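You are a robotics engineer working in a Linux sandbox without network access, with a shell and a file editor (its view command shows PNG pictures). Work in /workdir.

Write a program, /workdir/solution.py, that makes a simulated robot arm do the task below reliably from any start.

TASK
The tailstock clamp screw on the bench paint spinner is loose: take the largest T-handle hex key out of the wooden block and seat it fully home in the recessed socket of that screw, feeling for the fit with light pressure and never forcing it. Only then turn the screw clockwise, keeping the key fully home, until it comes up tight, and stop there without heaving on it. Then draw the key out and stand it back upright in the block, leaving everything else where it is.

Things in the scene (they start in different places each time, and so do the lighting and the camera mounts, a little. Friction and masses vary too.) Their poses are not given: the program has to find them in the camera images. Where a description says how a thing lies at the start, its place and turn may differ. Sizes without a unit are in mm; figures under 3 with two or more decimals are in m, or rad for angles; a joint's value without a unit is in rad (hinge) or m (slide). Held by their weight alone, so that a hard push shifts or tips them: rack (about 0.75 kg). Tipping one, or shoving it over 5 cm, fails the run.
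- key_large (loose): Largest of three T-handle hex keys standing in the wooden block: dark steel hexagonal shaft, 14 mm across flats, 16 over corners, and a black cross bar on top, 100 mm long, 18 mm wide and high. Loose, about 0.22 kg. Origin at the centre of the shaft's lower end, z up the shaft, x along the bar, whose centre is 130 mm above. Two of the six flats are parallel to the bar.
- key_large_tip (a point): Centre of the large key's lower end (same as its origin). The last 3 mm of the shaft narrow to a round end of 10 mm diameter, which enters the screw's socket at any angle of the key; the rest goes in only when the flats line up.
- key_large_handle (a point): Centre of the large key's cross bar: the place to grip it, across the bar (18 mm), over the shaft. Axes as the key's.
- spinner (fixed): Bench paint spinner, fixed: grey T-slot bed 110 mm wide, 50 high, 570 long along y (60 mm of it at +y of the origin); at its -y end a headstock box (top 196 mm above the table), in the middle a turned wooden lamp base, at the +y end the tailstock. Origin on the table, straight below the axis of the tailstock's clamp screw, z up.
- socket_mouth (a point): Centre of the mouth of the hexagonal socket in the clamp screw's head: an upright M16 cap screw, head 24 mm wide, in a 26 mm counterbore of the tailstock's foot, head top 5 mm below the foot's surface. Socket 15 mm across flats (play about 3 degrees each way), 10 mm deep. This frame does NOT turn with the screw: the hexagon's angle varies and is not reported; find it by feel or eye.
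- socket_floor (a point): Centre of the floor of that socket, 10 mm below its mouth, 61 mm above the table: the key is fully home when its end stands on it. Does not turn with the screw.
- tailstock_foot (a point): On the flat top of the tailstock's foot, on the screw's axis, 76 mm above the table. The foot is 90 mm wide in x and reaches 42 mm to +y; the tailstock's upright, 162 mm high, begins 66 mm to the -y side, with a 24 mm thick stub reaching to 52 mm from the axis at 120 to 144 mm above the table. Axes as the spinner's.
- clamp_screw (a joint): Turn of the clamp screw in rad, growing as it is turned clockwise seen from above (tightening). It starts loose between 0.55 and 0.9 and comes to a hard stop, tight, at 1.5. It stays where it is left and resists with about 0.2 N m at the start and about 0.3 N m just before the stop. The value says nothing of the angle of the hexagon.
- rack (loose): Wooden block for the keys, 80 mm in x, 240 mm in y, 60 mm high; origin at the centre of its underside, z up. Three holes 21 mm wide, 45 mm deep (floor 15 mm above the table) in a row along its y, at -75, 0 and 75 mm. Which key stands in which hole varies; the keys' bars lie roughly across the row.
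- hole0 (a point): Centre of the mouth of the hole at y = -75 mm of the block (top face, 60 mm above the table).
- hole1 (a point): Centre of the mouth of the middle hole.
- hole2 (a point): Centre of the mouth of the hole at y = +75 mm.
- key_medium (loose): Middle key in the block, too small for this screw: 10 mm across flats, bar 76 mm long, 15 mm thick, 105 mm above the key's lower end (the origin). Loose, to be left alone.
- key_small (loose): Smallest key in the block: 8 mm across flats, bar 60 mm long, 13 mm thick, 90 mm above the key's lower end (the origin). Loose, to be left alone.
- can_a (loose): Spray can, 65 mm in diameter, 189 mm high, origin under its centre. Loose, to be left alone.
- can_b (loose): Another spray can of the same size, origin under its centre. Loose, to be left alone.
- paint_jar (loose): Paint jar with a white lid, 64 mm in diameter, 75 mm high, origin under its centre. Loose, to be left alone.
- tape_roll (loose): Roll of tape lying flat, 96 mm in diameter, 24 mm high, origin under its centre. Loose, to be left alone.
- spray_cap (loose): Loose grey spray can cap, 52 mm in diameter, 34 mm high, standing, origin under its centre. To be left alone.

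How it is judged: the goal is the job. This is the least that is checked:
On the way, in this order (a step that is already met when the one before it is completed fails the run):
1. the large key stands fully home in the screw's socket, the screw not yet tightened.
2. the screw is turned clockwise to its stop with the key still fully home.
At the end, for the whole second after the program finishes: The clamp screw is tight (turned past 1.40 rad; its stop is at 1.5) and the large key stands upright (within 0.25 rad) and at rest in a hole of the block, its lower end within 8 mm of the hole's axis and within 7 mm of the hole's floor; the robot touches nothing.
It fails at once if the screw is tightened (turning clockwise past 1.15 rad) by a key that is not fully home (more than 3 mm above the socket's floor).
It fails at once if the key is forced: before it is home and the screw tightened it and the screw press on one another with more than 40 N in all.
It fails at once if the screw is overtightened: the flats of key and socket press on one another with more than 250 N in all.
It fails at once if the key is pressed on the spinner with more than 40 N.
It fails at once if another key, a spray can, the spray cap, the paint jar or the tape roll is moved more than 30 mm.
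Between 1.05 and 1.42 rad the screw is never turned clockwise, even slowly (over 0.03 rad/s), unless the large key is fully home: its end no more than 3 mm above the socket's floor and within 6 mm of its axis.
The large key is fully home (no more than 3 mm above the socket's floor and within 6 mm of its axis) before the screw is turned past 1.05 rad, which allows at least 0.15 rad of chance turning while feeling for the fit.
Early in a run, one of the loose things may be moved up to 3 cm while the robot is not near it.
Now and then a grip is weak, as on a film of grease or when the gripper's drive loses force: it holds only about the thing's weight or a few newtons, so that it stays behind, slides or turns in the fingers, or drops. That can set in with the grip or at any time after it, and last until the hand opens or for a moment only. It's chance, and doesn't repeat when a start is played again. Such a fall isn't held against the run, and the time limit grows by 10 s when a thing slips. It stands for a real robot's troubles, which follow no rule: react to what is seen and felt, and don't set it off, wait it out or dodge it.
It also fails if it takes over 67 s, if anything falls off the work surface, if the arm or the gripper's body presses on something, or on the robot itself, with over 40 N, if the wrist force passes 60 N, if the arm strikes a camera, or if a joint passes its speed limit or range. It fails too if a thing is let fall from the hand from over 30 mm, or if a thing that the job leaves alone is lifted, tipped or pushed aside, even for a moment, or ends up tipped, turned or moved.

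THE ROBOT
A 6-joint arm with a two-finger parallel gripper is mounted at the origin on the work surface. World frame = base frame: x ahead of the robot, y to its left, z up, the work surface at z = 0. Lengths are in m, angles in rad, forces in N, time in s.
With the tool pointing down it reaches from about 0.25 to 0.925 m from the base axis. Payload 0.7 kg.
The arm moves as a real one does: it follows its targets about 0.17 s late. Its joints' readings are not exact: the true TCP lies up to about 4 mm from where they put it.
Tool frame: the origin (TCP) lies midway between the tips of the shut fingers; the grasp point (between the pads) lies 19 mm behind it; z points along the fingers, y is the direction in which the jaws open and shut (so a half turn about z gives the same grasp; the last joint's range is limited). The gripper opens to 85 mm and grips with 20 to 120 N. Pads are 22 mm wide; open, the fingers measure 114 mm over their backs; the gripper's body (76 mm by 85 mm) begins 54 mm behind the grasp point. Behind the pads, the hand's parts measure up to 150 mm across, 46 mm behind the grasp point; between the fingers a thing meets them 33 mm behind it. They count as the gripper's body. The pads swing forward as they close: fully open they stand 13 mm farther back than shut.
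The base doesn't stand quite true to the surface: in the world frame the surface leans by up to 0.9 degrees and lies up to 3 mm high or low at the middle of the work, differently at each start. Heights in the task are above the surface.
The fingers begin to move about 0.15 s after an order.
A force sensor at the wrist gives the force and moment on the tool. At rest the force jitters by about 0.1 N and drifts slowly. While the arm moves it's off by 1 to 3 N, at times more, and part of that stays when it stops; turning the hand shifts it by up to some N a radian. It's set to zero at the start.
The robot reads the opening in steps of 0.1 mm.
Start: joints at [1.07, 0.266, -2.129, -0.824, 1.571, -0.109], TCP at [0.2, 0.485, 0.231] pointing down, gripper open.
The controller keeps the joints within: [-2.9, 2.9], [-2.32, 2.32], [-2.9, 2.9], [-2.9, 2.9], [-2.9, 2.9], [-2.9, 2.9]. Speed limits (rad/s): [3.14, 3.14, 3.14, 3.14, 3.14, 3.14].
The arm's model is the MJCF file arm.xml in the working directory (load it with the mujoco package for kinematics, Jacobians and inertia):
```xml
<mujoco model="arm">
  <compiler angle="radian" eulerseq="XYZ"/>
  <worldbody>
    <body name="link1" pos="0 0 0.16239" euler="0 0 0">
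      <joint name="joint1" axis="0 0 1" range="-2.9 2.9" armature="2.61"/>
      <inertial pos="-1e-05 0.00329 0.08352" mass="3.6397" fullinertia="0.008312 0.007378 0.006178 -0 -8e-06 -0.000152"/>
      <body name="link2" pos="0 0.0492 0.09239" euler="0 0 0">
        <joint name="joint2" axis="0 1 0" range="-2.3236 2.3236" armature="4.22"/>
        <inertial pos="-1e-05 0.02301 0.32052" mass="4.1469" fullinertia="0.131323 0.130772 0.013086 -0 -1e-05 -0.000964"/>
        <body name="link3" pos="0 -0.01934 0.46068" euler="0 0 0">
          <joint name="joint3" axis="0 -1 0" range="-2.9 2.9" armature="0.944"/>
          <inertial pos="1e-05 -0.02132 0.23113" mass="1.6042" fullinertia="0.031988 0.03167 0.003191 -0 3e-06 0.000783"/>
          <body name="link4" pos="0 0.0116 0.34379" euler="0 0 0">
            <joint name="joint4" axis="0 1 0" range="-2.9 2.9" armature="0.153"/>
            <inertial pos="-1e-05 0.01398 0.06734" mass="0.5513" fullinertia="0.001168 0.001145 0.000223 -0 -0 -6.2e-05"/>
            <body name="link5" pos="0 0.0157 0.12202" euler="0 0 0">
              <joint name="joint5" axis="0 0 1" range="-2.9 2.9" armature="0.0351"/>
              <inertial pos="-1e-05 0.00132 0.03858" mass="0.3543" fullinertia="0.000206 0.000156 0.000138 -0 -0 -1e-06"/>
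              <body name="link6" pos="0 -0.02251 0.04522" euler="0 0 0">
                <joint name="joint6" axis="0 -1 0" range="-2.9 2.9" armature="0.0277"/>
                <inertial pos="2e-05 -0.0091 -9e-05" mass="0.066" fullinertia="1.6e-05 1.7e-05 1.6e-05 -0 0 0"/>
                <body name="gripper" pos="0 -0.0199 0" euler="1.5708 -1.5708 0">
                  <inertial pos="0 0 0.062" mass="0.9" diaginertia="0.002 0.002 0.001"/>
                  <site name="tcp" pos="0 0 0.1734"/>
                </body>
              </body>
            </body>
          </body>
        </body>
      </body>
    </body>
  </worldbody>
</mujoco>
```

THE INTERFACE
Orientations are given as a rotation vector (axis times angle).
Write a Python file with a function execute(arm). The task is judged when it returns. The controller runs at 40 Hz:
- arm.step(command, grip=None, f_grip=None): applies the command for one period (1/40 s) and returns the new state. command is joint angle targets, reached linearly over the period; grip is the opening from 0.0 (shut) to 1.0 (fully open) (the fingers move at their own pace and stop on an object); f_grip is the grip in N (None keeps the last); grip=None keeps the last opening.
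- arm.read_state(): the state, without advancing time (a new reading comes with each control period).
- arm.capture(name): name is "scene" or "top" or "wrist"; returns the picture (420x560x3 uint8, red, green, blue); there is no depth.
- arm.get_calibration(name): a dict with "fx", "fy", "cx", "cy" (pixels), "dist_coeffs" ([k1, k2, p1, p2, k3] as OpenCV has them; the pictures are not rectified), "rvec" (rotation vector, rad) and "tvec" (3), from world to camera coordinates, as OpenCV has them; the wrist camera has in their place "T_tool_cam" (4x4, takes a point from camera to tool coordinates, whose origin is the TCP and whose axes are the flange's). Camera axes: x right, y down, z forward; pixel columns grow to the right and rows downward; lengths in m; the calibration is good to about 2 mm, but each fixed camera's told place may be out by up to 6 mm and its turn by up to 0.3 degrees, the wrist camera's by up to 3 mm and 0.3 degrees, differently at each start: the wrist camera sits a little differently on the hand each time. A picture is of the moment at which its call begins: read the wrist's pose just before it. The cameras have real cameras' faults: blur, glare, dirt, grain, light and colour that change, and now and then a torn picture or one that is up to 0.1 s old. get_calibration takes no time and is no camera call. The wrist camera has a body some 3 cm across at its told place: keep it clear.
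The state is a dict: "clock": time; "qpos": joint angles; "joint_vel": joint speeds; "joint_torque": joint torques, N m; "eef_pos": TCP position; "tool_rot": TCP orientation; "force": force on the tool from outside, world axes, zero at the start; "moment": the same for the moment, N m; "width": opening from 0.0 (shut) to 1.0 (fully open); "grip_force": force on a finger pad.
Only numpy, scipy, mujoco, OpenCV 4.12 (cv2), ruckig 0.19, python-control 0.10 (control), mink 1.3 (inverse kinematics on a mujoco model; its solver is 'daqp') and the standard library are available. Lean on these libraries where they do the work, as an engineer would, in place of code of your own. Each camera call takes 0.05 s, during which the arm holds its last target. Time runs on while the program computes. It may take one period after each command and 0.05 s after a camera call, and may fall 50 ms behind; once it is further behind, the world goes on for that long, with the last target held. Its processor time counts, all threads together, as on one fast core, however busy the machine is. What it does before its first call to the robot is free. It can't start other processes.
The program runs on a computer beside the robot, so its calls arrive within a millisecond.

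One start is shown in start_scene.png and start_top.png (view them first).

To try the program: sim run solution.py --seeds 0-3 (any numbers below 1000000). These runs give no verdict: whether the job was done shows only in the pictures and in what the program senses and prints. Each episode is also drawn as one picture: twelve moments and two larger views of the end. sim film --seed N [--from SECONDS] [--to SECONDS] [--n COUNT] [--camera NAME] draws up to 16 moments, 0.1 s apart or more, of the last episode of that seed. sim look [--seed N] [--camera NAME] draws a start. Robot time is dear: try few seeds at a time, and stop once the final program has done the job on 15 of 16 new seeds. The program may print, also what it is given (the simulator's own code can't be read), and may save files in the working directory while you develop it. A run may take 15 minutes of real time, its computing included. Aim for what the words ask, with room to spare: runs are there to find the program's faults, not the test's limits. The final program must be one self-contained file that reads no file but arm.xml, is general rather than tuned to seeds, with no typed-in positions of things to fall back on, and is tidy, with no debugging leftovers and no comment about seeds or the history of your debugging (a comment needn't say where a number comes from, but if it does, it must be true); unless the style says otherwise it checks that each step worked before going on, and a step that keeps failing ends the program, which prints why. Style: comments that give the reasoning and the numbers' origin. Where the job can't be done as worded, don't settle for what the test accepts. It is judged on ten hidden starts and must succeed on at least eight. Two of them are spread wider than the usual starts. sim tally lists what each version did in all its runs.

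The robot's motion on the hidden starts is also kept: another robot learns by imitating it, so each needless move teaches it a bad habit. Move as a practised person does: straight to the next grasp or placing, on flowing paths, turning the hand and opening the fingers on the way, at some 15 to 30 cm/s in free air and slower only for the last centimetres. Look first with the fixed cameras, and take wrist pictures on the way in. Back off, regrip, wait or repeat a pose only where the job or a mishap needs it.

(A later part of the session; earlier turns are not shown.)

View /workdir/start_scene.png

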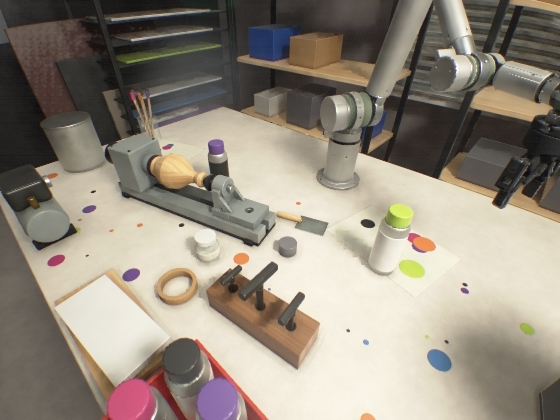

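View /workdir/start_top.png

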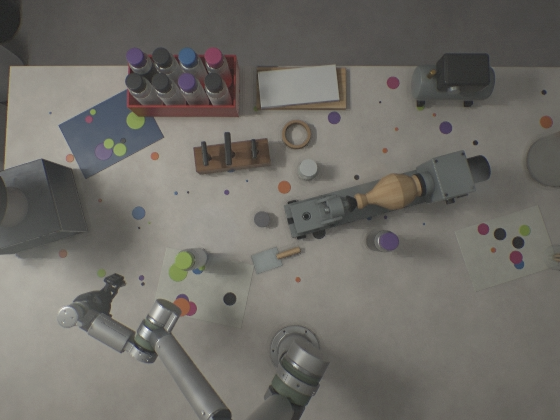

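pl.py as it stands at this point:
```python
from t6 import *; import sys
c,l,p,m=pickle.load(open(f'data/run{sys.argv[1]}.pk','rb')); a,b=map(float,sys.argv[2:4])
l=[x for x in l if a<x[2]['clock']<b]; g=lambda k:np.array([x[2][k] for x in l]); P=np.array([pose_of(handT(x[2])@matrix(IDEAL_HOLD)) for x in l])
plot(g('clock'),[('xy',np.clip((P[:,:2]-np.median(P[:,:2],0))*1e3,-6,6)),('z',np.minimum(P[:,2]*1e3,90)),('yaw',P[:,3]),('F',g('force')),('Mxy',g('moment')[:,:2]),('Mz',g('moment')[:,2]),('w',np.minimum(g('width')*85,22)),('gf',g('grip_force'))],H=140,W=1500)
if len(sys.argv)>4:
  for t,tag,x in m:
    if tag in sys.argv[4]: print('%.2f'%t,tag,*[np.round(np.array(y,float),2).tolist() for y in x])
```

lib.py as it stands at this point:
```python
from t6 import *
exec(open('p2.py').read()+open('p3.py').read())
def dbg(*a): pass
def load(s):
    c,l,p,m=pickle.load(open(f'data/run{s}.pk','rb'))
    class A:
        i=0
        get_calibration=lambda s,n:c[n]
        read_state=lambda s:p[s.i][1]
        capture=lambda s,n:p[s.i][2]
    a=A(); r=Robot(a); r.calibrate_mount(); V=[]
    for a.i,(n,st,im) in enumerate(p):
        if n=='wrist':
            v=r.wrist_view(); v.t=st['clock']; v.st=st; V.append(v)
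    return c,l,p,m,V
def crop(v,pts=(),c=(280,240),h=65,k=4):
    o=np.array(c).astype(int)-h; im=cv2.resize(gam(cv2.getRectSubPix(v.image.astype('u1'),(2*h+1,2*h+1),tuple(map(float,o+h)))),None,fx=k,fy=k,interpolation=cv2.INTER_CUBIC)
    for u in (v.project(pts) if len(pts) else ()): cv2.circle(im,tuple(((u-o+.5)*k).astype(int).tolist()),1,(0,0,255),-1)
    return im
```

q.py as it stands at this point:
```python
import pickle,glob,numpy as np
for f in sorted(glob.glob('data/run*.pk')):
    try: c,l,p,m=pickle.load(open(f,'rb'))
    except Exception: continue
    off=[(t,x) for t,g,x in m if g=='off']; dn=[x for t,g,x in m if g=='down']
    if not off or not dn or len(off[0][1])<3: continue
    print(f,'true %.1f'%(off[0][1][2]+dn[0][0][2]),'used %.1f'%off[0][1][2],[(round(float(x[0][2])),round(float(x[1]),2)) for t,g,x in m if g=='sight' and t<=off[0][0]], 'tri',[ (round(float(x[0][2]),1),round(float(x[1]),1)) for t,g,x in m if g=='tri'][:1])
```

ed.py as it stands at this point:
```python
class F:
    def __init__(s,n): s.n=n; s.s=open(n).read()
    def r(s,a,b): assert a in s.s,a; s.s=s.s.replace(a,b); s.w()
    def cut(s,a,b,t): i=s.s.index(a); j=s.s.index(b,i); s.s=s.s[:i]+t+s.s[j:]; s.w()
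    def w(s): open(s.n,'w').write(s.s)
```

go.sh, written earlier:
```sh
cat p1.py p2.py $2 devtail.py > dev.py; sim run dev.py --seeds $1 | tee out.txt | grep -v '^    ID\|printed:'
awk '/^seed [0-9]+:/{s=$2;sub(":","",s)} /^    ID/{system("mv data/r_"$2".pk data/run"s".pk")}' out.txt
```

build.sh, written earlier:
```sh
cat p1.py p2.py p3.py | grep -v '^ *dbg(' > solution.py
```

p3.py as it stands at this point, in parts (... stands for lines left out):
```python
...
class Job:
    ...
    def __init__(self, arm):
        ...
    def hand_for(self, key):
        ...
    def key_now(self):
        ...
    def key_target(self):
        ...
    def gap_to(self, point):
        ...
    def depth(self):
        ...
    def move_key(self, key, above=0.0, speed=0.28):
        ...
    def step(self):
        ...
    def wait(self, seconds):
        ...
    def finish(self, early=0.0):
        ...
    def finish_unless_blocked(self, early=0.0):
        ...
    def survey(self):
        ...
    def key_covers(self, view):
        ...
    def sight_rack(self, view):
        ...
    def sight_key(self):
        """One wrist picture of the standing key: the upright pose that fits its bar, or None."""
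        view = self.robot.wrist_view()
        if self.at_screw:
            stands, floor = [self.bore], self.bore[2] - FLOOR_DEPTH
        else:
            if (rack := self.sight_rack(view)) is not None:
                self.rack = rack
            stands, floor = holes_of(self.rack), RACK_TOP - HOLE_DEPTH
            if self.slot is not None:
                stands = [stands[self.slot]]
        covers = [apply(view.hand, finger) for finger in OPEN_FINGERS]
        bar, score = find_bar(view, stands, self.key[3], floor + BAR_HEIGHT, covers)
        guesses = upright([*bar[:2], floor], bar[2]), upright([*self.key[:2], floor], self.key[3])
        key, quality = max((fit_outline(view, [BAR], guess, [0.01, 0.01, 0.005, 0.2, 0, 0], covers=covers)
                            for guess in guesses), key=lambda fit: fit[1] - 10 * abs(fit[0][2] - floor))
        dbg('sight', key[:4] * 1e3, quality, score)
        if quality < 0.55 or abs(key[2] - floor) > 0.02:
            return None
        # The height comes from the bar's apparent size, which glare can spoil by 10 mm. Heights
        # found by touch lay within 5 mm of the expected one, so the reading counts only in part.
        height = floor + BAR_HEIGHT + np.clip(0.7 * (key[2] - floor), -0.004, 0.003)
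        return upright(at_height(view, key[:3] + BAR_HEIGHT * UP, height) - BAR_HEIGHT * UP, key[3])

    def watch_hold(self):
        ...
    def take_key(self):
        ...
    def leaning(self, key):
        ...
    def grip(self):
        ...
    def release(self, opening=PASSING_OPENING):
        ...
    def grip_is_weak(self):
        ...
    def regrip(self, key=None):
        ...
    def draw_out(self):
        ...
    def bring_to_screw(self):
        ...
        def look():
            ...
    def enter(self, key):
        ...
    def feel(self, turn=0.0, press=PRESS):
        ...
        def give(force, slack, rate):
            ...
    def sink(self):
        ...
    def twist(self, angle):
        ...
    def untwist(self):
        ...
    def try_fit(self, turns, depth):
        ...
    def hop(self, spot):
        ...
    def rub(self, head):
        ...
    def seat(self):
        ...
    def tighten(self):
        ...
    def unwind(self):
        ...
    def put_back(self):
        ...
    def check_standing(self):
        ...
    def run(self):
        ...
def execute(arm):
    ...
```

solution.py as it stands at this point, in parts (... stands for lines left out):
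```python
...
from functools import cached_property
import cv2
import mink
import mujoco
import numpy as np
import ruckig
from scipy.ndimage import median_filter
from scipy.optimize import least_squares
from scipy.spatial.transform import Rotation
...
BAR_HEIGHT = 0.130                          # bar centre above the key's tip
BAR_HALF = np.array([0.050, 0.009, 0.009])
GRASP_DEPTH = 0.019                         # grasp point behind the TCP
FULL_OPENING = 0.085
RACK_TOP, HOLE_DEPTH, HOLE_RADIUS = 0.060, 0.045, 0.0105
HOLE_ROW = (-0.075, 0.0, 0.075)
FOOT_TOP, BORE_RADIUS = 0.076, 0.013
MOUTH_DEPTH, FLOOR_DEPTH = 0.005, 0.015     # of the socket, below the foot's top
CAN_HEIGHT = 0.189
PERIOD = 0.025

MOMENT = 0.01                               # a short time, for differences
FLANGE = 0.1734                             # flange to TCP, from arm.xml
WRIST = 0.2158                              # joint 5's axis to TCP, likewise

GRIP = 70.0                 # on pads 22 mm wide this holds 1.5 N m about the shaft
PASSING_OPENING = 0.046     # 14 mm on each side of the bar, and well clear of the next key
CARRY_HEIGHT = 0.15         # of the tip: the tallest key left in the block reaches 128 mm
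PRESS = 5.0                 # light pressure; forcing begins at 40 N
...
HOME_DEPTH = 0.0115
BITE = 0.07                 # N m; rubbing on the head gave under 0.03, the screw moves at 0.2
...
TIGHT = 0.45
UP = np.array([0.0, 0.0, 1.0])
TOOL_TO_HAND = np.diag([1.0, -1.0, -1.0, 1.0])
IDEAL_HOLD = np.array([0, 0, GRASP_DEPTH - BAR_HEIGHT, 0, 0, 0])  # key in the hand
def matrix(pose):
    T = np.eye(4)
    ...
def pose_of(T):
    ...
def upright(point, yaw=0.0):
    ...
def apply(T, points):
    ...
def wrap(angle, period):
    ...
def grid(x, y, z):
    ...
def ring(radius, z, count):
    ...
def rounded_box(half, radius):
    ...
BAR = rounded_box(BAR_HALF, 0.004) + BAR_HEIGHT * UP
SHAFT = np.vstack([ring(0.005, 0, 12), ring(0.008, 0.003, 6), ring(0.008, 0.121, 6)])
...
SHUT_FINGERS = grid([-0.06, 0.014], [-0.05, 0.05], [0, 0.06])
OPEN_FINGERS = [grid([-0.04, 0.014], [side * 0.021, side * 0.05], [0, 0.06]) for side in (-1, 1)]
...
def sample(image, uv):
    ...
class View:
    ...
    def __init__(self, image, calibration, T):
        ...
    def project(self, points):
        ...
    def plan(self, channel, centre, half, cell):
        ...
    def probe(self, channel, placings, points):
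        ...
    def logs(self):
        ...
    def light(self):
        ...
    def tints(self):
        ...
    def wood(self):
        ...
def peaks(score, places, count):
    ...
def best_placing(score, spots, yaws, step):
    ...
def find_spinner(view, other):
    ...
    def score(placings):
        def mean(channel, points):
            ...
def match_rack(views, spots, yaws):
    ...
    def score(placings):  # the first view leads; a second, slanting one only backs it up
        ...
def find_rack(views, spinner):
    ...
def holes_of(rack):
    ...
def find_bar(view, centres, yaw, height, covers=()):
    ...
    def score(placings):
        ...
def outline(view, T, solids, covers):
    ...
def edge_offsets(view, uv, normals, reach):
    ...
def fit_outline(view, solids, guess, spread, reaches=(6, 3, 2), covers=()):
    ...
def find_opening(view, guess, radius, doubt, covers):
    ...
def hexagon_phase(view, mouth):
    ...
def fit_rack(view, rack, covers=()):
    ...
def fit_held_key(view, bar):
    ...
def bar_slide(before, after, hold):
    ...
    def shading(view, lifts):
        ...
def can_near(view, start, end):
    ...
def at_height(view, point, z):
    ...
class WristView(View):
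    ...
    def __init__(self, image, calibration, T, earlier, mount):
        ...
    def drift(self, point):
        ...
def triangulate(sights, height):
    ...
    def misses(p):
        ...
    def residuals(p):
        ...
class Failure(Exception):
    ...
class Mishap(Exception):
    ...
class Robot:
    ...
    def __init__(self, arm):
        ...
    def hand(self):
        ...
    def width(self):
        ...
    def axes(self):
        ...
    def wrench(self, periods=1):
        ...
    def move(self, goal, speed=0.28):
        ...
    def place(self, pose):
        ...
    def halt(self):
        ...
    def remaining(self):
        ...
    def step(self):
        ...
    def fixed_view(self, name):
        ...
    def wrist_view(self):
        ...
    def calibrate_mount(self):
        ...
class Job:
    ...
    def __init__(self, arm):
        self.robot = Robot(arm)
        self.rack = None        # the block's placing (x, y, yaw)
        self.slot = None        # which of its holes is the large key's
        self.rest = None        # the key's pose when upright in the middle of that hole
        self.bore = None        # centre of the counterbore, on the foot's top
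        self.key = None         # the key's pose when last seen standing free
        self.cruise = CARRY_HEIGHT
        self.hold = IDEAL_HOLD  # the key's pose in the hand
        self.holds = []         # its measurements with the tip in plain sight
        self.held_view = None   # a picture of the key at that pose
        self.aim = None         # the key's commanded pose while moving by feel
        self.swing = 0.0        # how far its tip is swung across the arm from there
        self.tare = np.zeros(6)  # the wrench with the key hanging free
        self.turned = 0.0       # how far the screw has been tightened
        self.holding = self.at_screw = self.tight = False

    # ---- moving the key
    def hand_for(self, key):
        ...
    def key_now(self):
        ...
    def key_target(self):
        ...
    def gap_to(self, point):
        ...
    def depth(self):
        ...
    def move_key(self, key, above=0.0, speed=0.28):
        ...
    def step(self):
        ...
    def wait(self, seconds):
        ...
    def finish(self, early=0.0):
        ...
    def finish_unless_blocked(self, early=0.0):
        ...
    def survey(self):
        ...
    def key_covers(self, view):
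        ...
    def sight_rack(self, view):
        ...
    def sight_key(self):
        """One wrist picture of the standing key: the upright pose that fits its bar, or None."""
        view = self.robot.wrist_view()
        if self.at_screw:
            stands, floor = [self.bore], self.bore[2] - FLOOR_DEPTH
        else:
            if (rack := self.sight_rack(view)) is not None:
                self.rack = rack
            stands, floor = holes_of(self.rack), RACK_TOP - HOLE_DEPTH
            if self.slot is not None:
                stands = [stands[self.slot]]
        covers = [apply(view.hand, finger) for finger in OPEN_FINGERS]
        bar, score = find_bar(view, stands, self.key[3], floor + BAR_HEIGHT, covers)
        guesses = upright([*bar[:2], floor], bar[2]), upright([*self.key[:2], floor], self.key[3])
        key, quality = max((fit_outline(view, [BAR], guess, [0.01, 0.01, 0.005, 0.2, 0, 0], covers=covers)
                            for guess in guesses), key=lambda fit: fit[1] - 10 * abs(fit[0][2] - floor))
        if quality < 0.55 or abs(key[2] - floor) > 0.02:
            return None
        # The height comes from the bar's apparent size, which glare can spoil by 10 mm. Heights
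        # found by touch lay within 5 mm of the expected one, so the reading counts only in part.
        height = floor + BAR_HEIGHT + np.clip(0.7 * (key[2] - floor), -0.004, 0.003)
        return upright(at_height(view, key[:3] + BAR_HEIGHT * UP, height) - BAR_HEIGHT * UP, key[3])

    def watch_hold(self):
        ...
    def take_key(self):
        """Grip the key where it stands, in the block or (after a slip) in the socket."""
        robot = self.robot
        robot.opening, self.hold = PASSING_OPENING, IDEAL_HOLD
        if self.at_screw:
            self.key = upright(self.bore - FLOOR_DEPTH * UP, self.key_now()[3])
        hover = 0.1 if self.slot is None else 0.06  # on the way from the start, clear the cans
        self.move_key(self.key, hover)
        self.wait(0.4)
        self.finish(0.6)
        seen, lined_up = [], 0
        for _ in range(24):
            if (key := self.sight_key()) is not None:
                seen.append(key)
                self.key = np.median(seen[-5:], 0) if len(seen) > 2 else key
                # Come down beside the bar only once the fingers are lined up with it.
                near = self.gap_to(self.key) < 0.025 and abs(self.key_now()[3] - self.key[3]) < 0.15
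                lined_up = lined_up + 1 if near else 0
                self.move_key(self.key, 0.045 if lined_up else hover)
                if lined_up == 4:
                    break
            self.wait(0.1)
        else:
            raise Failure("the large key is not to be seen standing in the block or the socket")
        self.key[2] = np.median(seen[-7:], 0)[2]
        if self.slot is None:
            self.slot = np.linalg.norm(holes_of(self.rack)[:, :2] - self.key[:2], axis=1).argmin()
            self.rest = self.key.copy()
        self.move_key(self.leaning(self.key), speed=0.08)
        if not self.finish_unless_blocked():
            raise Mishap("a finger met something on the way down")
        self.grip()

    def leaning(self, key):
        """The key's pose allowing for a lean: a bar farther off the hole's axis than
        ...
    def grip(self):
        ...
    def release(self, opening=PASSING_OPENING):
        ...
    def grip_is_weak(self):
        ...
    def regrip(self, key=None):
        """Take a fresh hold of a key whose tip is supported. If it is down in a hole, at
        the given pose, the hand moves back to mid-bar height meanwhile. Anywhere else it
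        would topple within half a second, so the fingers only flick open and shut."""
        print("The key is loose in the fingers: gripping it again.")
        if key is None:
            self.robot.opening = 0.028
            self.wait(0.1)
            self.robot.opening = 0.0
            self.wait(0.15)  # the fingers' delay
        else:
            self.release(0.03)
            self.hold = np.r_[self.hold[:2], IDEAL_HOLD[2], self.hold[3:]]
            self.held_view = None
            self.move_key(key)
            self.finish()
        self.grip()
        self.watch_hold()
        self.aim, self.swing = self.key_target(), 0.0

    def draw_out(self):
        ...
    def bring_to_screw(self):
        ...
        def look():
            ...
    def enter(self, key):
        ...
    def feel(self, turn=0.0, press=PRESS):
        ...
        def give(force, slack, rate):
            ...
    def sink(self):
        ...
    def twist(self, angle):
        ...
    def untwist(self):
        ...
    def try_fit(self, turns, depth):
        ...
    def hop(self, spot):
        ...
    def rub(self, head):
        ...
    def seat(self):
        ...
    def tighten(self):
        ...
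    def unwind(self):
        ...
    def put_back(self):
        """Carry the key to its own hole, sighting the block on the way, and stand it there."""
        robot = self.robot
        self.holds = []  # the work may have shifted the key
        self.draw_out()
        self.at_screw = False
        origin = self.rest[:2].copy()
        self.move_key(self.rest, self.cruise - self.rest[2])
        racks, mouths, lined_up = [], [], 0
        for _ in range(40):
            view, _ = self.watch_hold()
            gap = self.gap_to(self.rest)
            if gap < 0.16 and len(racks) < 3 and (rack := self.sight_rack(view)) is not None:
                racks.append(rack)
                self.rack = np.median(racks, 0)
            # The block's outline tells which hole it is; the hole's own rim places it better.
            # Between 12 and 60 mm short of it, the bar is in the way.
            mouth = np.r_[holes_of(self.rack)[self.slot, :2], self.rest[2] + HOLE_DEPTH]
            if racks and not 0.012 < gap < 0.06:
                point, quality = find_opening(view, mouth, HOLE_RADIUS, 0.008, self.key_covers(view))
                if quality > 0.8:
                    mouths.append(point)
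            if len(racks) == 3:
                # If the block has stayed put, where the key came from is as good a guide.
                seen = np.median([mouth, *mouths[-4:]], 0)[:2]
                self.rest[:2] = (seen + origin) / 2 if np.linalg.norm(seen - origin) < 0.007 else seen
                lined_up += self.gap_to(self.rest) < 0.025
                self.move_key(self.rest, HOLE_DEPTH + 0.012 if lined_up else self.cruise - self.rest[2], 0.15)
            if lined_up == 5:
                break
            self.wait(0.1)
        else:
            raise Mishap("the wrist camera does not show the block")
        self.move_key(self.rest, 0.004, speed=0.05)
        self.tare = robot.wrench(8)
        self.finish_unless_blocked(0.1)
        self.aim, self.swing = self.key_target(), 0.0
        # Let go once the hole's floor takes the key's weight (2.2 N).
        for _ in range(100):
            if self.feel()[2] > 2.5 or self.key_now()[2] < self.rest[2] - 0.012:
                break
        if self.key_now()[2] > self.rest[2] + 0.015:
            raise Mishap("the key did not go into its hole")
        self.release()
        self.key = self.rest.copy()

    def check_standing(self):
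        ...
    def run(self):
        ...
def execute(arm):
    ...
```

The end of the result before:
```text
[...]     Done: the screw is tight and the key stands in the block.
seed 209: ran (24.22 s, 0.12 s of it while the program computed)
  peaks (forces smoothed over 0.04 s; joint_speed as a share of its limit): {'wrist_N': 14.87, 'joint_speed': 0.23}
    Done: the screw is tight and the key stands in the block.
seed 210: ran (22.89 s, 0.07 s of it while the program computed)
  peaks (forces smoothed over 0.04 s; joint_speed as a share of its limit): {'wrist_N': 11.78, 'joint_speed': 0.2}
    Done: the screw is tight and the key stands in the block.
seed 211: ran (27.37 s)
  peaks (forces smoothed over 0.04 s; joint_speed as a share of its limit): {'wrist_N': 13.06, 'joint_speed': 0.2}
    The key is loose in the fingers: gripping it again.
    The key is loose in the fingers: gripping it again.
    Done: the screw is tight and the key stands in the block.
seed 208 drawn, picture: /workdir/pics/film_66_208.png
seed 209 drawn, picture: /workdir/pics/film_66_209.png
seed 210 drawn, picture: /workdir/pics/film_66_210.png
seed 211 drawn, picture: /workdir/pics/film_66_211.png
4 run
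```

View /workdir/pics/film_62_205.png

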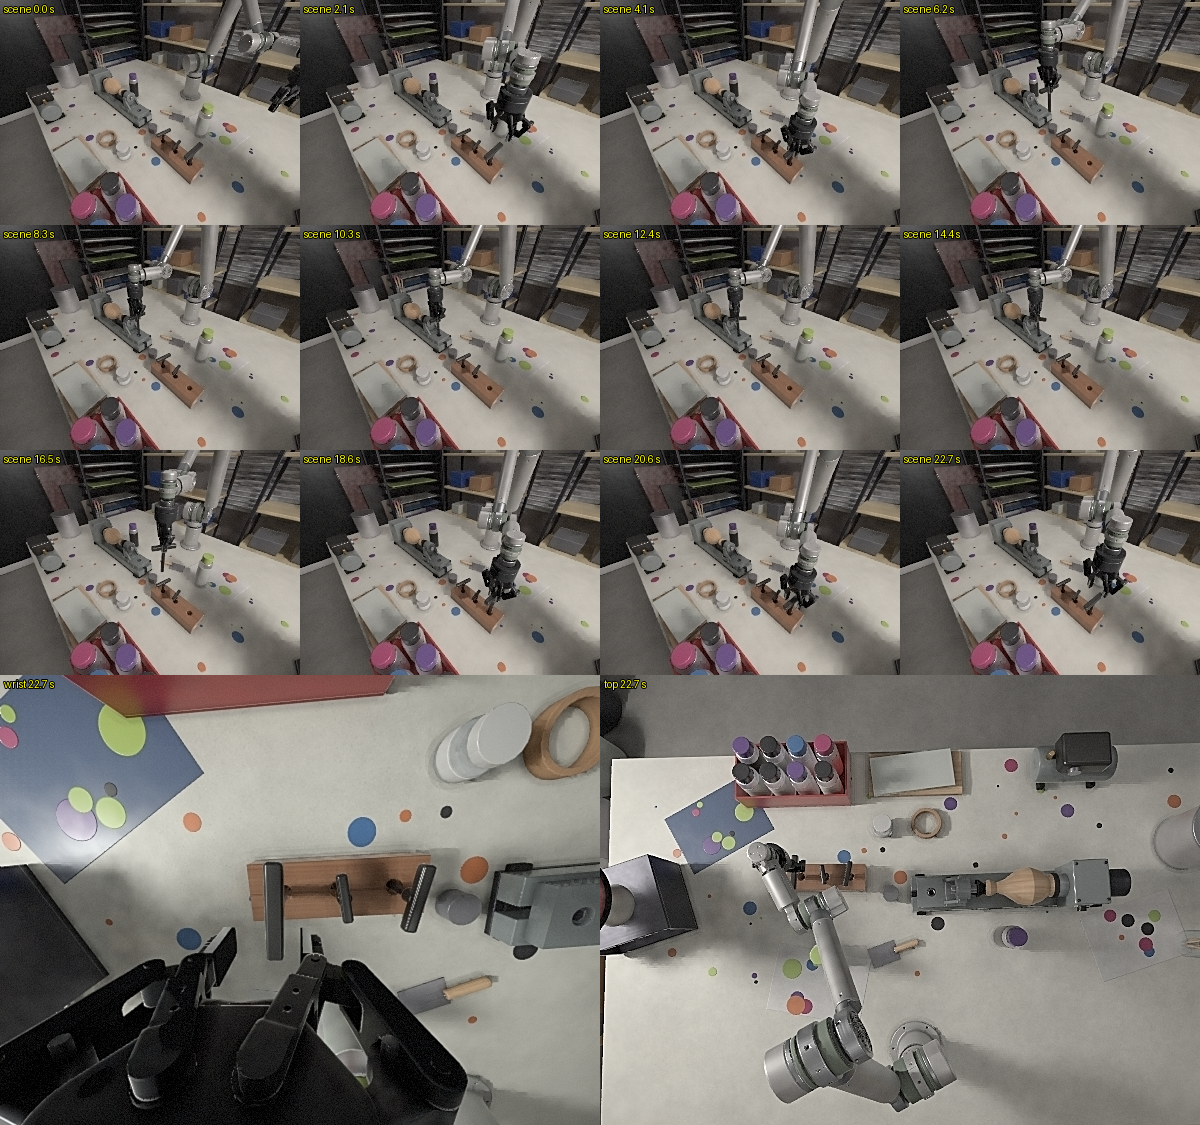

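```bash
cd /workdir && sim run solution.py --seeds 212-215 | grep -v printed:
```

View /workdir/pics/film_66_211.png

```text
seed 212: ran (23.2 s)
  peaks (forces smoothed over 0.04 s; joint_speed as a share of its limit): {'wrist_N': 11.45, 'joint_speed': 0.25}
    Done: the screw is tight and the key stands in the block.
seed 213: ran (23.8 s, 0.07 s of it while the program computed)
  peaks (forces smoothed over 0.04 s; joint_speed as a share of its limit): {'wrist_N': 11.05, 'joint_speed': 0.25}
    Done: the screw is tight and the key stands in the block.
seed 214: ran (23.13 s, 0.06 s of it while the program computed)
  peaks (forces smoothed over 0.04 s; joint_speed as a share of its limit): {'wrist_N': 21.45, 'joint_speed': 0.2}
    Done: the screw is tight and the key stands in the block.
seed 215: ran (28.52 s, 0.07 s of it while the program computed)
  peaks (forces smoothed over 0.04 s; joint_speed as a share of its limit): {'wrist_N': 17.99, 'joint_speed': 0.19}
    Mishap: the key did not go into its hole
    Done: the screw is tight and the key stands in the block.
seed 212 drawn, picture: /workdir/pics/film_70_212.png
seed 213 drawn, picture: /workdir/pics/film_70_213.png
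seed 214 drawn, picture: /workdir/pics/film_70_214.png
seed 215 drawn, picture: /workdir/pics/film_70_215.png
4 run
```

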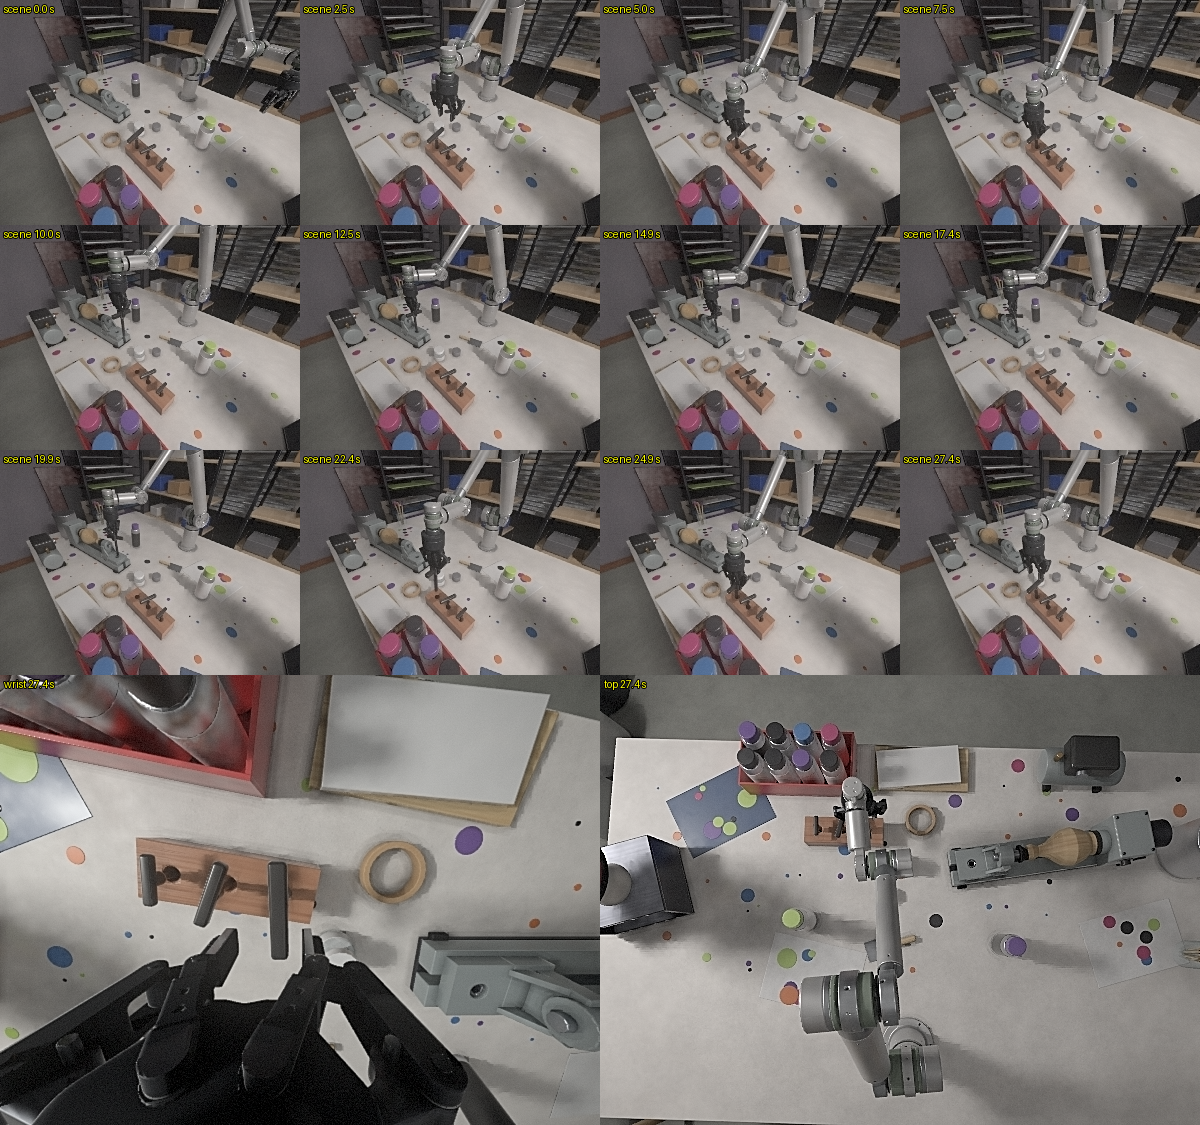

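```bash
cd /workdir && sh go.sh 211 && sh go.sh 215 && python pl.py 215 14 30 hold,rack,open | awk '$1>14'
```

```text
seed 211: ran (28.79 s, 0.07 s of it while the program computed)
  peaks (forces smoothed over 0.04 s; joint_speed as a share of its limit): {'wrist_N': 13.12, 'joint_speed': 0.2}
    0.15 survey 1.96 0.72 [0.64, 0.21, 0.01] [0.64, 0.14, 0.16] [0.54, -0.18, 0.08] 0.15
    3.15 off 0.58 0.44 14.86
    5.00 SLIDE -4.0
    The key is loose in the fingers: gripping it again.
    8.47 SLIDE -5.0
    The key is loose in the fingers: gripping it again.
    12.65 tri [553.27, -175.98, 72.5] 75.86 10.0 10.0 hex 0.13 hold [0.07, 0.43, -115.97, 0.0, 0.0, 0.0] 6.0
    16.12 sunk [0.72, -0.36, -17.25] -0.62
    16.70 twist -0.3 -0.1 1.0 17.27
    20.18 tight 0.98 0.29 [0.86, -1.29, -15.06]
    26.00 down [0.34, 0.42, -3.51] [-0.71, -0.2] [0.9, 1.13, -115.47, 0.0, 0.0, 0.0]
    Done: the screw is tight and the key stands in the block.
    peak Mz 0.50
seed 211 drawn, picture: /workdir/pics/film_71_211.png
1 run
seed 215: ran (28.3 s, 0.05 s of it while the program computed)
  peaks (forces smoothed over 0.04 s; joint_speed as a share of its limit): {'wrist_N': 18.87, 'joint_speed': 0.19}
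    0.15 survey 2.03 0.63 [0.6, 0.22, -0.17] [0.62, 0.3, 0.12] [0.44, -0.13, 0.08] 0.15
    2.77 off 1.77 1.99 16.4
    7.67 tri [448.19, -138.48, 76.41] 77.4 8.0 10.0 hex 0.04 hold [-5.73, 0.11, -117.81, 0.0, 0.0, 0.0] 5.0
    10.85 sunk [0.8, -0.75, -15.02] -5.16
    11.50 twist -0.3 -0.12 1.0 15.05
    13.62 tight 0.71 0.31 [1.08, -2.57, -15.13]
    20.73 down [0.86, 0.34, 15.45] [-2.98, 0.12] [-6.21, 0.15, -118.74, 0.0, 0.0, 0.0]
    Mishap: the key did not go into its hole
    25.52 down [0.34, 0.51, -7.17] [-2.93, 0.27] [-6.21, 0.15, -118.74, 0.0, 0.0, 0.0]
    Done: the screw is tight and the key stands in the block.
    peak Mz 0.51
seed 215 drawn, picture: /workdir/pics/film_72_215.png
1 run
15.38 hold [-6.21, 0.06, -118.32, 0.05, 31.46, 0.39] 0.93 0.64
15.53 hold [-6.32, 0.49, -119.0, -0.49, 30.8, 4.0] 0.88 0.94
15.68 hold [-6.34, 0.45, -119.13, -0.28, 29.87, 3.62] 0.99 0.7
15.82 hold [-5.82, -0.32, -118.19, 1.49, 14.25, -3.27] 0.94 0.07
15.97 hold [-5.78, 0.15, -118.74, 0.81, 12.78, 0.61] 0.93 0.43
16.27 rack [602.36, 216.89, -150.12] 0.85
16.27 open [614.86, 294.81, 61.4] 1.0 [1.29, 3.76, 0.0]
16.43 rack [603.77, 216.11, -149.63] 0.83
16.43 open [615.59, 295.32, 61.4] 1.0 [1.33, 4.67, 0.0]
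16.57 rack [604.91, 216.21, -151.57] 0.81
16.57 open [615.9, 295.73, 61.4] 1.0 [0.91, 5.37, 0.0]
17.02 open [616.79, 296.75, 61.4] 0.9 [1.81, 6.38, 0.0]
17.18 open [616.81, 296.6, 61.4] 0.91 [1.83, 6.24, 0.0]
17.32 open [617.09, 296.5, 61.4] 0.95 [2.11, 6.14, 0.0]
17.48 open [619.88, 296.31, 61.4] 0.95 [4.9, 5.95, 0.0]
21.77 rack [604.62, 183.97, -168.89] 0.63
21.77 open [616.86, 266.59, 61.4] 0.73 [-0.36, 8.69, 0.0]
21.93 rack [610.75, 226.33, -168.3] 0.82
21.93 open [622.91, 291.75, 61.4] 0.64 [2.64, 12.66, 0.0]
22.07 rack [610.03, 225.81, -167.83] 0.83
22.07 open [620.2, 297.11, 61.4] 0.95 [-2.39, -2.65, 0.0]
22.23 open [619.89, 296.61, 61.4] 0.92 [-2.7, -3.14, 0.0]
22.38 open [619.83, 296.51, 61.4] 0.92 [-2.76, -3.24, 0.0]
22.52 open [619.78, 296.67, 61.4] 0.92 [-2.81, -3.09, 0.0]
22.68 open [621.03, 297.15, 61.4] 0.95 [-1.56, -2.61, 0.0]
26.95 rack [609.58, 220.54, -171.26] 0.66
```

```bash
cd /workdir && python pl.py 211 0 30 hold,sight | head -40; python pl.py 215 17.5 26 hold,sight | head -18; cp m.png m2.png; cat > q.py <<'EOF'
from lib import *
c,l,p,m,V=load(211)
ims=[crop(v,h=48,k=3) for v in V if 4.2<v.t<5.1 or 7<v.t<8.5]; print([round(v.t,2) for v in V if 4.2<v.t<5.1 or 7<v.t<8.5])
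c,l,p,m,V=load(215)
told=TOOL_TO_HAND@c['wrist']['T_tool_cam'];print((V[1].in_hand.T-told)[:3,3].round(4)*1e3, np.median([x[2]['width']*85 for x in l if 6<x[2]['clock']<7]))
pads = [grid([-0.011, 0.011], [side * 0.0425, side * 0.05], [0.013, 0.05]) for side in (-1, 1)]
v=V[0].in_hand; pts,_=outline(v,np.eye(4),pads,[])
while len(ims)%5: ims.append(ims[0]*0)
ims+=[crop(v,pts,v.project(pads[0]).mean(0),48,3),crop(v,pts,v.project(pads[1]).mean(0),48,3)]
v=[x for x in V if abs(x.t-15.63)<.03][0].in_hand; T=matrix(np.array([-6.34, 0.45, -119.13, -0.28, 29.87, 3.62])/1e3)
pts,_=outline(v,T,[BAR,SHAFT],[]); ims.append(crop(v,apply(T,pts),(270,230),48,3))
t,g,x=[k for k in m if k[1]=='sight' and k[0]<4][-1]
v=[y for y in V if abs(y.t-t+.05)<.02][0]; T=matrix(np.r_[x[0],0,0]/1e3); pts,_=outline(v,T,[BAR],[]); ims.append(cv2.resize(crop(v,apply(T,pts),v.project(apply(T,pts)).mean(0)),(291,291)))
ims.append(ims[0]*0)
cv2.imwrite('m.png',np.vstack([np.hstack(ims[i:i+5]) for i in range(0,len(ims),5)]))
EOF
python q.py
```

View /workdir/m.png

View /workdir/m2.png

```text
2.25 sight [651.56, 137.72, 16.18, 174.6] 0.8 1.14
2.40 sight [652.32, 137.25, 14.3, 176.99] 0.84 1.16
2.55 sight [652.01, 137.54, 16.24, 172.97] 0.88 1.19
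2.70 sight [651.4, 138.38, 14.8, 167.62] 0.84 0.75
2.85 sight [652.53, 138.71, 16.53, 181.72] 0.91 1.23
3.00 sight [649.7, 138.75, 11.59, 184.79] 0.95 1.23
3.15 sight [649.56, 138.72, 11.51, 184.09] 0.97 1.23
11.20 hold [0.39, -0.36, -114.96, -0.15, -8.2, -2.41] 0.87 0.66
11.35 hold [0.07, 0.44, -115.95, -0.66, -9.57, 3.7] 0.95 0.66
11.50 hold [1.06, 1.24, -116.06, -1.13, -1.3, 10.02] 0.94 0.45
11.65 hold [0.27, 0.43, -115.97, -0.61, 4.72, 3.82] 0.94 0.48
11.80 hold [-0.09, 0.1, -116.35, -0.94, 7.39, 1.23] 0.81 0.65
11.95 hold [-0.19, 0.28, -116.06, -0.72, 7.96, 2.4] 0.95 0.86
21.98 hold [0.32, 0.4, -115.51, -0.6, 4.93, 3.31] 0.98 1.11
22.12 hold [0.9, 1.13, -115.47, -0.97, 0.53, 9.12] 0.96 0.72
22.27 hold [1.13, 1.37, -115.42, -1.65, -0.72, 10.6] 0.95 0.45
22.43 hold [0.81, 1.22, -115.5, -0.91, 0.47, 9.93] 0.84 0.34
22.57 hold [0.18, -0.06, -115.36, 0.22, -6.23, -0.72] 0.92 0.73
27.43 sight [651.54, 136.98, 11.08, 187.9] 0.96 1.24
1.88 sight [622.32, 294.94, 10.25, 133.28] 0.88 1.13
2.02 sight [621.81, 295.16, 10.11, 124.75] 0.87 1.13
2.17 sight [620.79, 295.87, 17.6, 125.73] 0.85 1.14
2.33 sight [620.15, 296.6, 12.7, 129.28] 0.94 1.1
2.48 sight [622.96, 296.31, 16.99, 127.16] 0.9 1.19
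2.62 sight [625.05, 296.11, 20.54, 127.71] 0.9 1.19
2.77 sight [626.57, 296.01, 22.5, 129.54] 0.88 1.19
6.38 hold [-5.46, 0.09, -117.68, -0.81, 27.41, 1.9] 0.95 0.48
6.53 hold [-5.62, -0.38, -117.35, -0.05, 29.49, -2.19] 0.84 0.14
6.67 hold [-5.73, 0.11, -117.81, -1.57, 12.65, 2.54] 0.96 0.78
6.83 hold [-6.44, 0.58, -119.23, -1.02, 30.36, 5.1] 0.92 0.77
6.97 hold [-6.44, 0.58, -119.25, -0.84, 30.62, 4.98] 0.99 0.91
15.38 hold [-6.21, 0.06, -118.32, 0.05, 31.46, 0.39] 0.93 0.64
15.53 hold [-6.32, 0.49, -119.0, -0.49, 30.8, 4.0] 0.88 0.94
15.68 hold [-6.34, 0.45, -119.13, -0.28, 29.87, 3.62] 0.99 0.7
15.82 hold [-5.82, -0.32, -118.19, 1.49, 14.25, -3.27] 0.94 0.07
15.97 hold [-5.78, 0.15, -118.74, 0.81, 12.78, 0.61] 0.93 0.43
26.95 sight [622.11, 298.0, 10.23, 129.62] 0.96 1.19
[4.38, 4.75, 4.95, 7.05, 8.43]
[ 0.2 -0.1  1.1] 16.291334894613584
```

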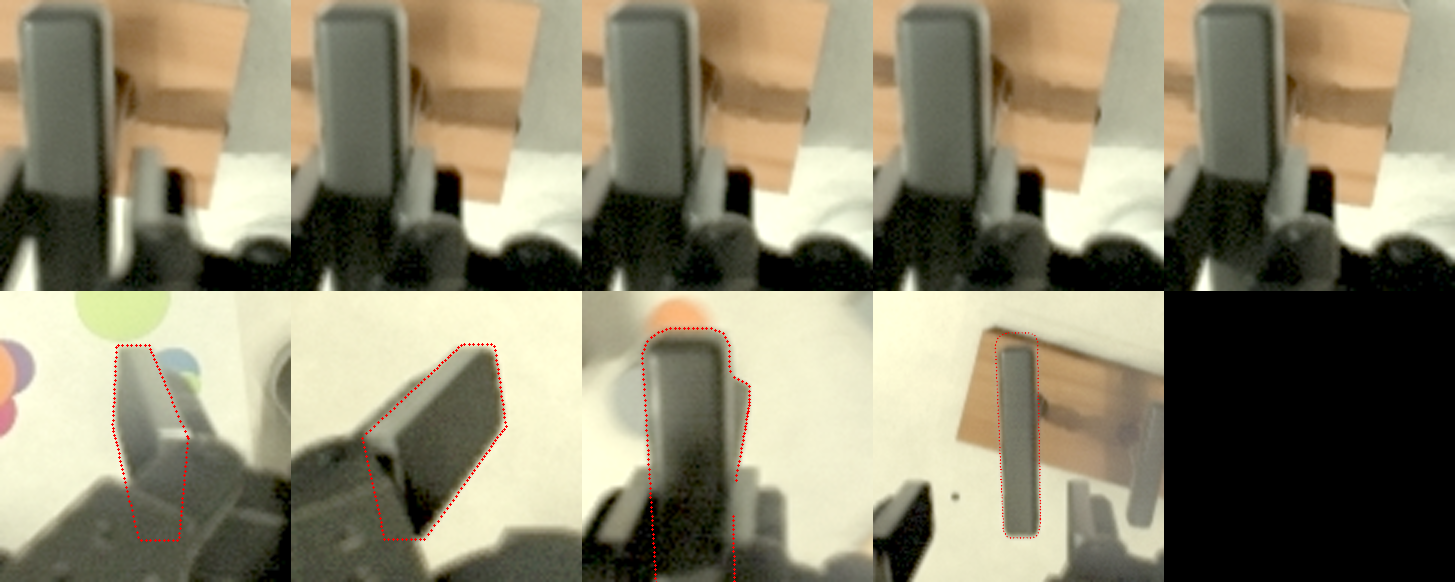

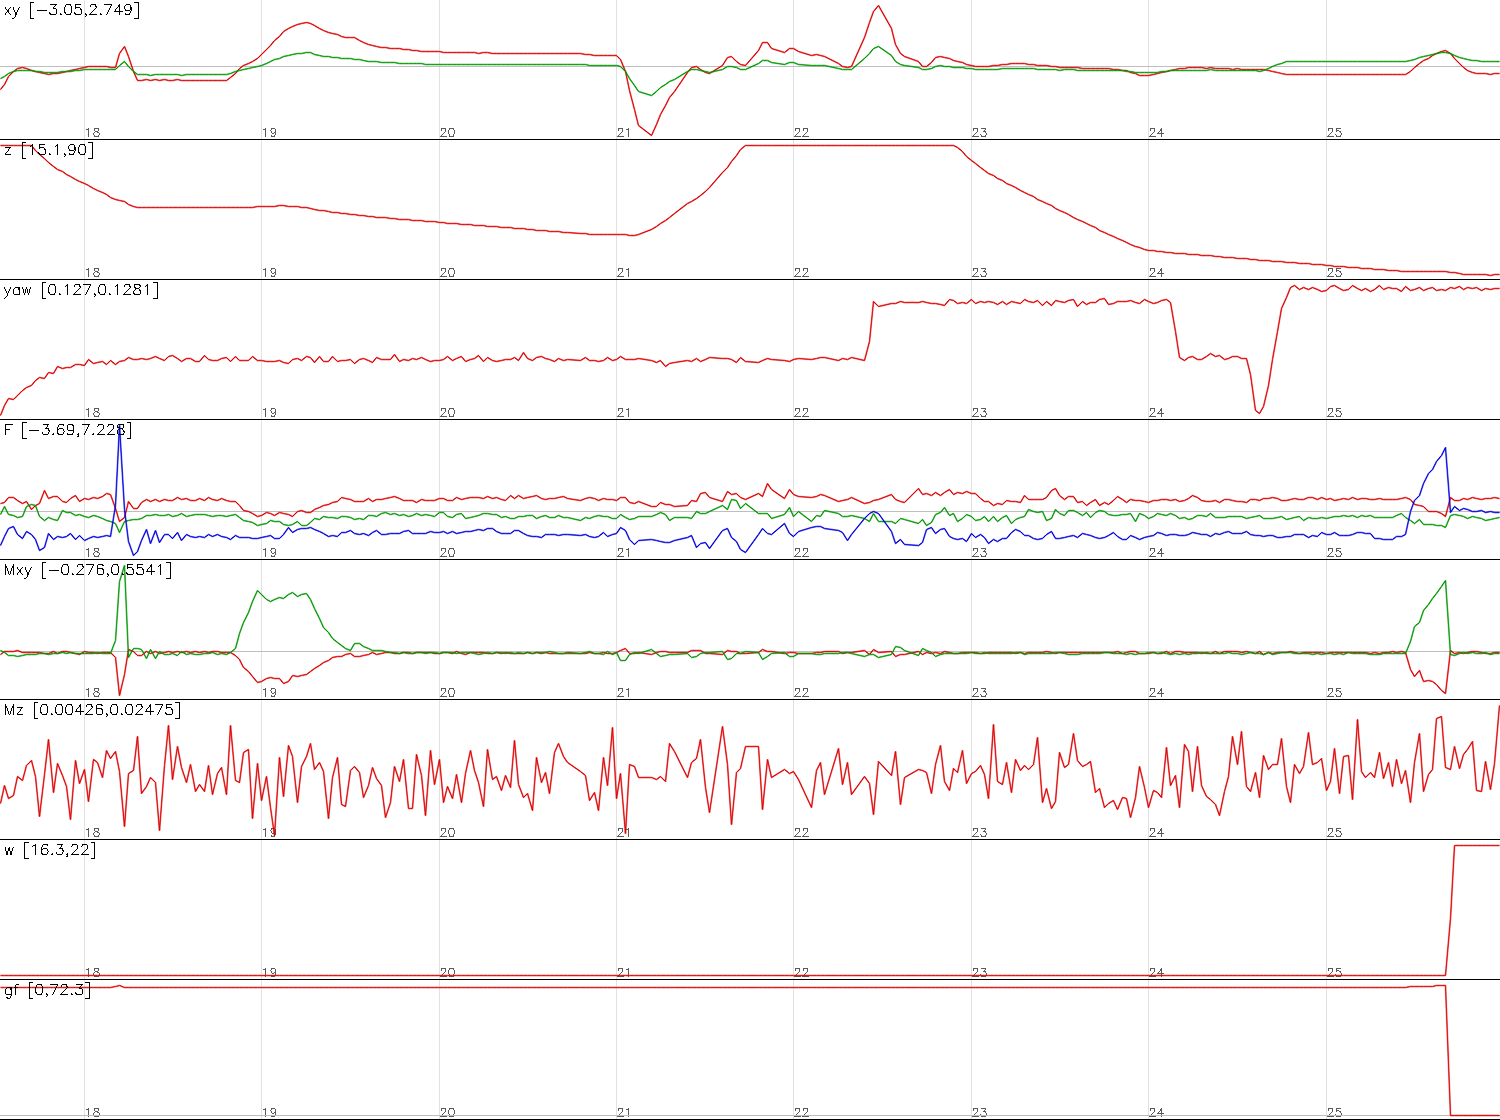

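```bash
cd /workdir && cat > q.py <<'EOF'
from lib import *
import glob,re
E={}
for f in sorted(glob.glob('data/run*.pk')):
    s=int(re.findall(r'\d+',f)[0])
    if s in (6,22): continue
    try: c,l,p,m,V=load(s)
    except Exception: continue
    off=[(t,x) for t,g,x in m if g=='off']; dn=[x for t,g,x in m if g=='down']
    if not off or not dn or len(off[0][1])<3: continue
    tz=(off[0][1][2]+dn[-1][0][2])/1e3
    S=[(t,x) for t,g,x in m if g=='sight' and t<=off[0][0]]
    k0=np.median([x[0] for t,x in S],0)/1e3; floor=.015
    rack=[x for t,g,x in m if g=='rack' and t<=off[0][0]]
    if not rack: continue
    rack=max(rack,key=lambda x:x[1])[0]/1e3
    for name,opts in dict(old=[(0,(6,3,2)),(1,(6,3,2))],a=[(0,(3,2,2)),(1,(6,3,2))],b=[(0,(3,2)),(0,(6,3,2)),(1,(3,2)),(1,(6,3,2))],c=[(0,(2,2)),(0,(6,3,2)),(1,(2,2)),(1,(6,3,2))]).items():
        key=upright([*k0[:2]+.003,floor],k0[3]); zs=[]; seen=[]
        for t,x in S:
            v=min(V,key=lambda y:abs(y.t-t+.05)); covers=[apply(v.hand,f) for f in OPEN_FINGERS]
            if not hasattr(v,'bar'): v.bar=find_bar(v,holes_of(rack),key[3],.145,covers)[0]
            G=upright([*v.bar[:2],floor],v.bar[2]),upright([*key[:2],floor],key[3])
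            k,q=max((fit_outline(v,[BAR],G[i],[.01,.01,.005,.2,0,0],r,covers) for i,r in opts),key=lambda f:f[1]-10*abs(f[0][2]-floor))
            if q>.55 and abs(k[2]-floor)<.02: seen.append(k); key=np.median(seen[-5:],0); zs.append(round((k[2]-tz)*1e3))
        E.setdefault(name,[]).append((np.median(zs[-7:]),zs))
        if s in (202,211,215,3): print(s,name,zs)
for n,e in E.items():
    a=np.concatenate([z for _,z in e]); md=np.array([x for x,_ in e]); print(n,len(a),a.mean().round(2),np.sqrt((a**2).mean()).round(2),'median',md.mean().round(2),np.sqrt((md**2).mean()).round(2),abs(md).max())
EOF
python q.py
```

```text
202 old [5, 9, 12, 5, 5, 5]
202 a [6, 6, 16, 13, 4, 5, 5]
202 b [5, 5, 11, 13, 5, 5, 5]
202 c [5, 6, 8, 12, 5, 5, 5]
211 old [3, 3, 6, 3, 5, 0, 0]
211 a [3, 3, 4, 3, 1, 0, 0]
211 b [3, 3, 3, 3, 5, 0, 0]
211 c [3, 4, 3, 3, 5, 0, 0]
215 old [11, 9, 4, 3, 8, 11, 13]
215 a [11, 10, 5, 4, 8, 1, 0]
215 b [11, 9, 3, 3, 7, 1, 0]
215 c [11, 9, 4, 4, 7, 1, 1]
3 old [2, 4, 3, 4, 2, 0, -5]
3 a [2, 4, 4, 4, 2, 0, -5]
3 b [2, 8, 3, 5, 2, 0, -5]
3 c [2, 8, 3, 4, 2, 0, -5]
old 174 0.83 3.73 median 0.56 2.81 9.0
a 175 0.9 3.51 median 0.56 2.39 6.0
b 175 0.86 3.11 median 0.4 2.13 5.0
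c 175 0.9 3.05 median 0.52 2.12 5.0
```

```bash
cd /workdir && cat > e_y.py <<'EOF'
from ed import F
c=F('p3.py')
c.cut("        key, quality = max((fit_outline(view, [BAR], guess","        dbg('sight'","""        # A long reach mends a poor guess; a short one keeps off the block's edge beyond the bar's end.
        fits = [fit_outline(view, [BAR], guess, [0.01, 0.01, 0.005, 0.2, 0, 0], reaches, covers)
                for guess in guesses for reaches in ((6, 3, 2), (3, 2))]
        key, quality = max(fits, key=lambda fit: fit[1] - 10 * abs(fit[0][2] - floor))
""")
c.r("self.key[2] = np.median(seen[-7:], 0)[2]","self.key[2] = np.median(seen[-3:], 0)[2]  # the nearest pictures tell the height best")
c.r("""        self.grip()
        self.watch_hold()
""","""        self.grip()
        self.wait(PICTURE_AGE)
        self.watch_hold()
""")
c.r("""        self.held_view = None
        self.watch_hold()
        for _ in range(3):
            # Gently at first: the joints stick as they reverse, which pulls the hand sideways.
            self.move_key(start, 0.02, speed=0.05)
""","""        self.held_view = None
        for _ in range(3):
            # Gently at first: the joints stick as they reverse, which pulls the hand sideways.
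            self.move_key(start, 0.02, speed=0.05)
            # The arm's lag leaves time for a picture that is sure to show the fingers shut.
            self.wait(PICTURE_AGE)
            self.watch_hold()
""")
c.r("""        self.move_key(self.rest, 0.004, speed=0.05)
        self.tare = robot.wrench(8)
        self.finish_unless_blocked(0.1)
""","""        self.tare = robot.wrench(8)
        for _ in range(2):  # a tip that brushes the rim is let past by its taper
            self.move_key(self.rest, 0.004, speed=0.05)
            if self.finish_unless_blocked(0.1):
                break
            self.wait(0.2)
            if robot.wrench(2)[2] - self.tare[2] > 2.5:
                break
""")
a=F('p1.py')
a.r("PERIOD = 0.025\n\n","PERIOD = 0.025\nPICTURE_AGE = 0.1 + PERIOD                  # the oldest a picture can be, and a period to spare\n\n")
EOF
python e_y.py && sh build.sh && awk 'length>110' solution.py; sh go.sh 211; sh go.sh 215
```

```text
seed 211: ran (23.17 s, 0.1 s of it while the program computed)
  peaks (forces smoothed over 0.04 s; joint_speed as a share of its limit): {'wrist_N': 17.53, 'joint_speed': 0.2}
    0.20 survey 1.96 0.72 [0.64, 0.21, 0.01] [0.64, 0.14, 0.16] [0.54, -0.18, 0.08] 0.15
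    3.20 off -0.51 0.65 12.71
    7.65 tri [552.92, -176.17, 71.1] 73.71 10.0 10.0 hex 0.15 hold [-0.02, 1.37, -113.08, 0.0, 0.0, 0.0] 6.0
    10.90 sunk [0.7, -0.35, -15.47] -1.01
    11.45 twist -0.3 -0.09 1.0 15.48
    14.93 tight 0.98 0.3 [0.97, -2.0, -15.08]
    20.40 down [0.46, 0.05, -1.06] [-1.23, -0.05] [-0.14, 1.71, -112.65, 0.0, 0.0, 0.0]
    Done: the screw is tight and the key stands in the block.
    peak Mz 0.52
seed 211 drawn, picture: /workdir/pics/film_73_211.png
1 run
seed 215: ran (22.97 s, 0.05 s of it while the program computed)
  peaks (forces smoothed over 0.04 s; joint_speed as a share of its limit): {'wrist_N': 15.61, 'joint_speed': 0.19}
    0.15 survey 2.03 0.63 [0.6, 0.22, -0.17] [0.62, 0.3, 0.12] [0.44, -0.13, 0.08] 0.15
    2.77 off 0.04 2.15 14.95
    7.67 tri [447.96, -138.59, 75.36] 75.95 9.0 10.0 hex 0.04 hold [-3.71, -0.11, -116.87, 0.0, 0.0, 0.0] 5.0
    10.75 sunk [0.88, -0.43, -14.46] -3.46
    11.53 twist -0.3 -0.15 1.0 14.48
    13.65 tight 0.71 0.31 [0.93, -1.89, -15.08]
    20.20 down [0.09, 0.4, -5.83] [-1.95, 0.09] [-4.24, -0.09, -117.4, 0.0, 0.0, 0.0]
    Done: the screw is tight and the key stands in the block.
    peak Mz 0.52
seed 215 drawn, picture: /workdir/pics/film_74_215.png
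1 run
```

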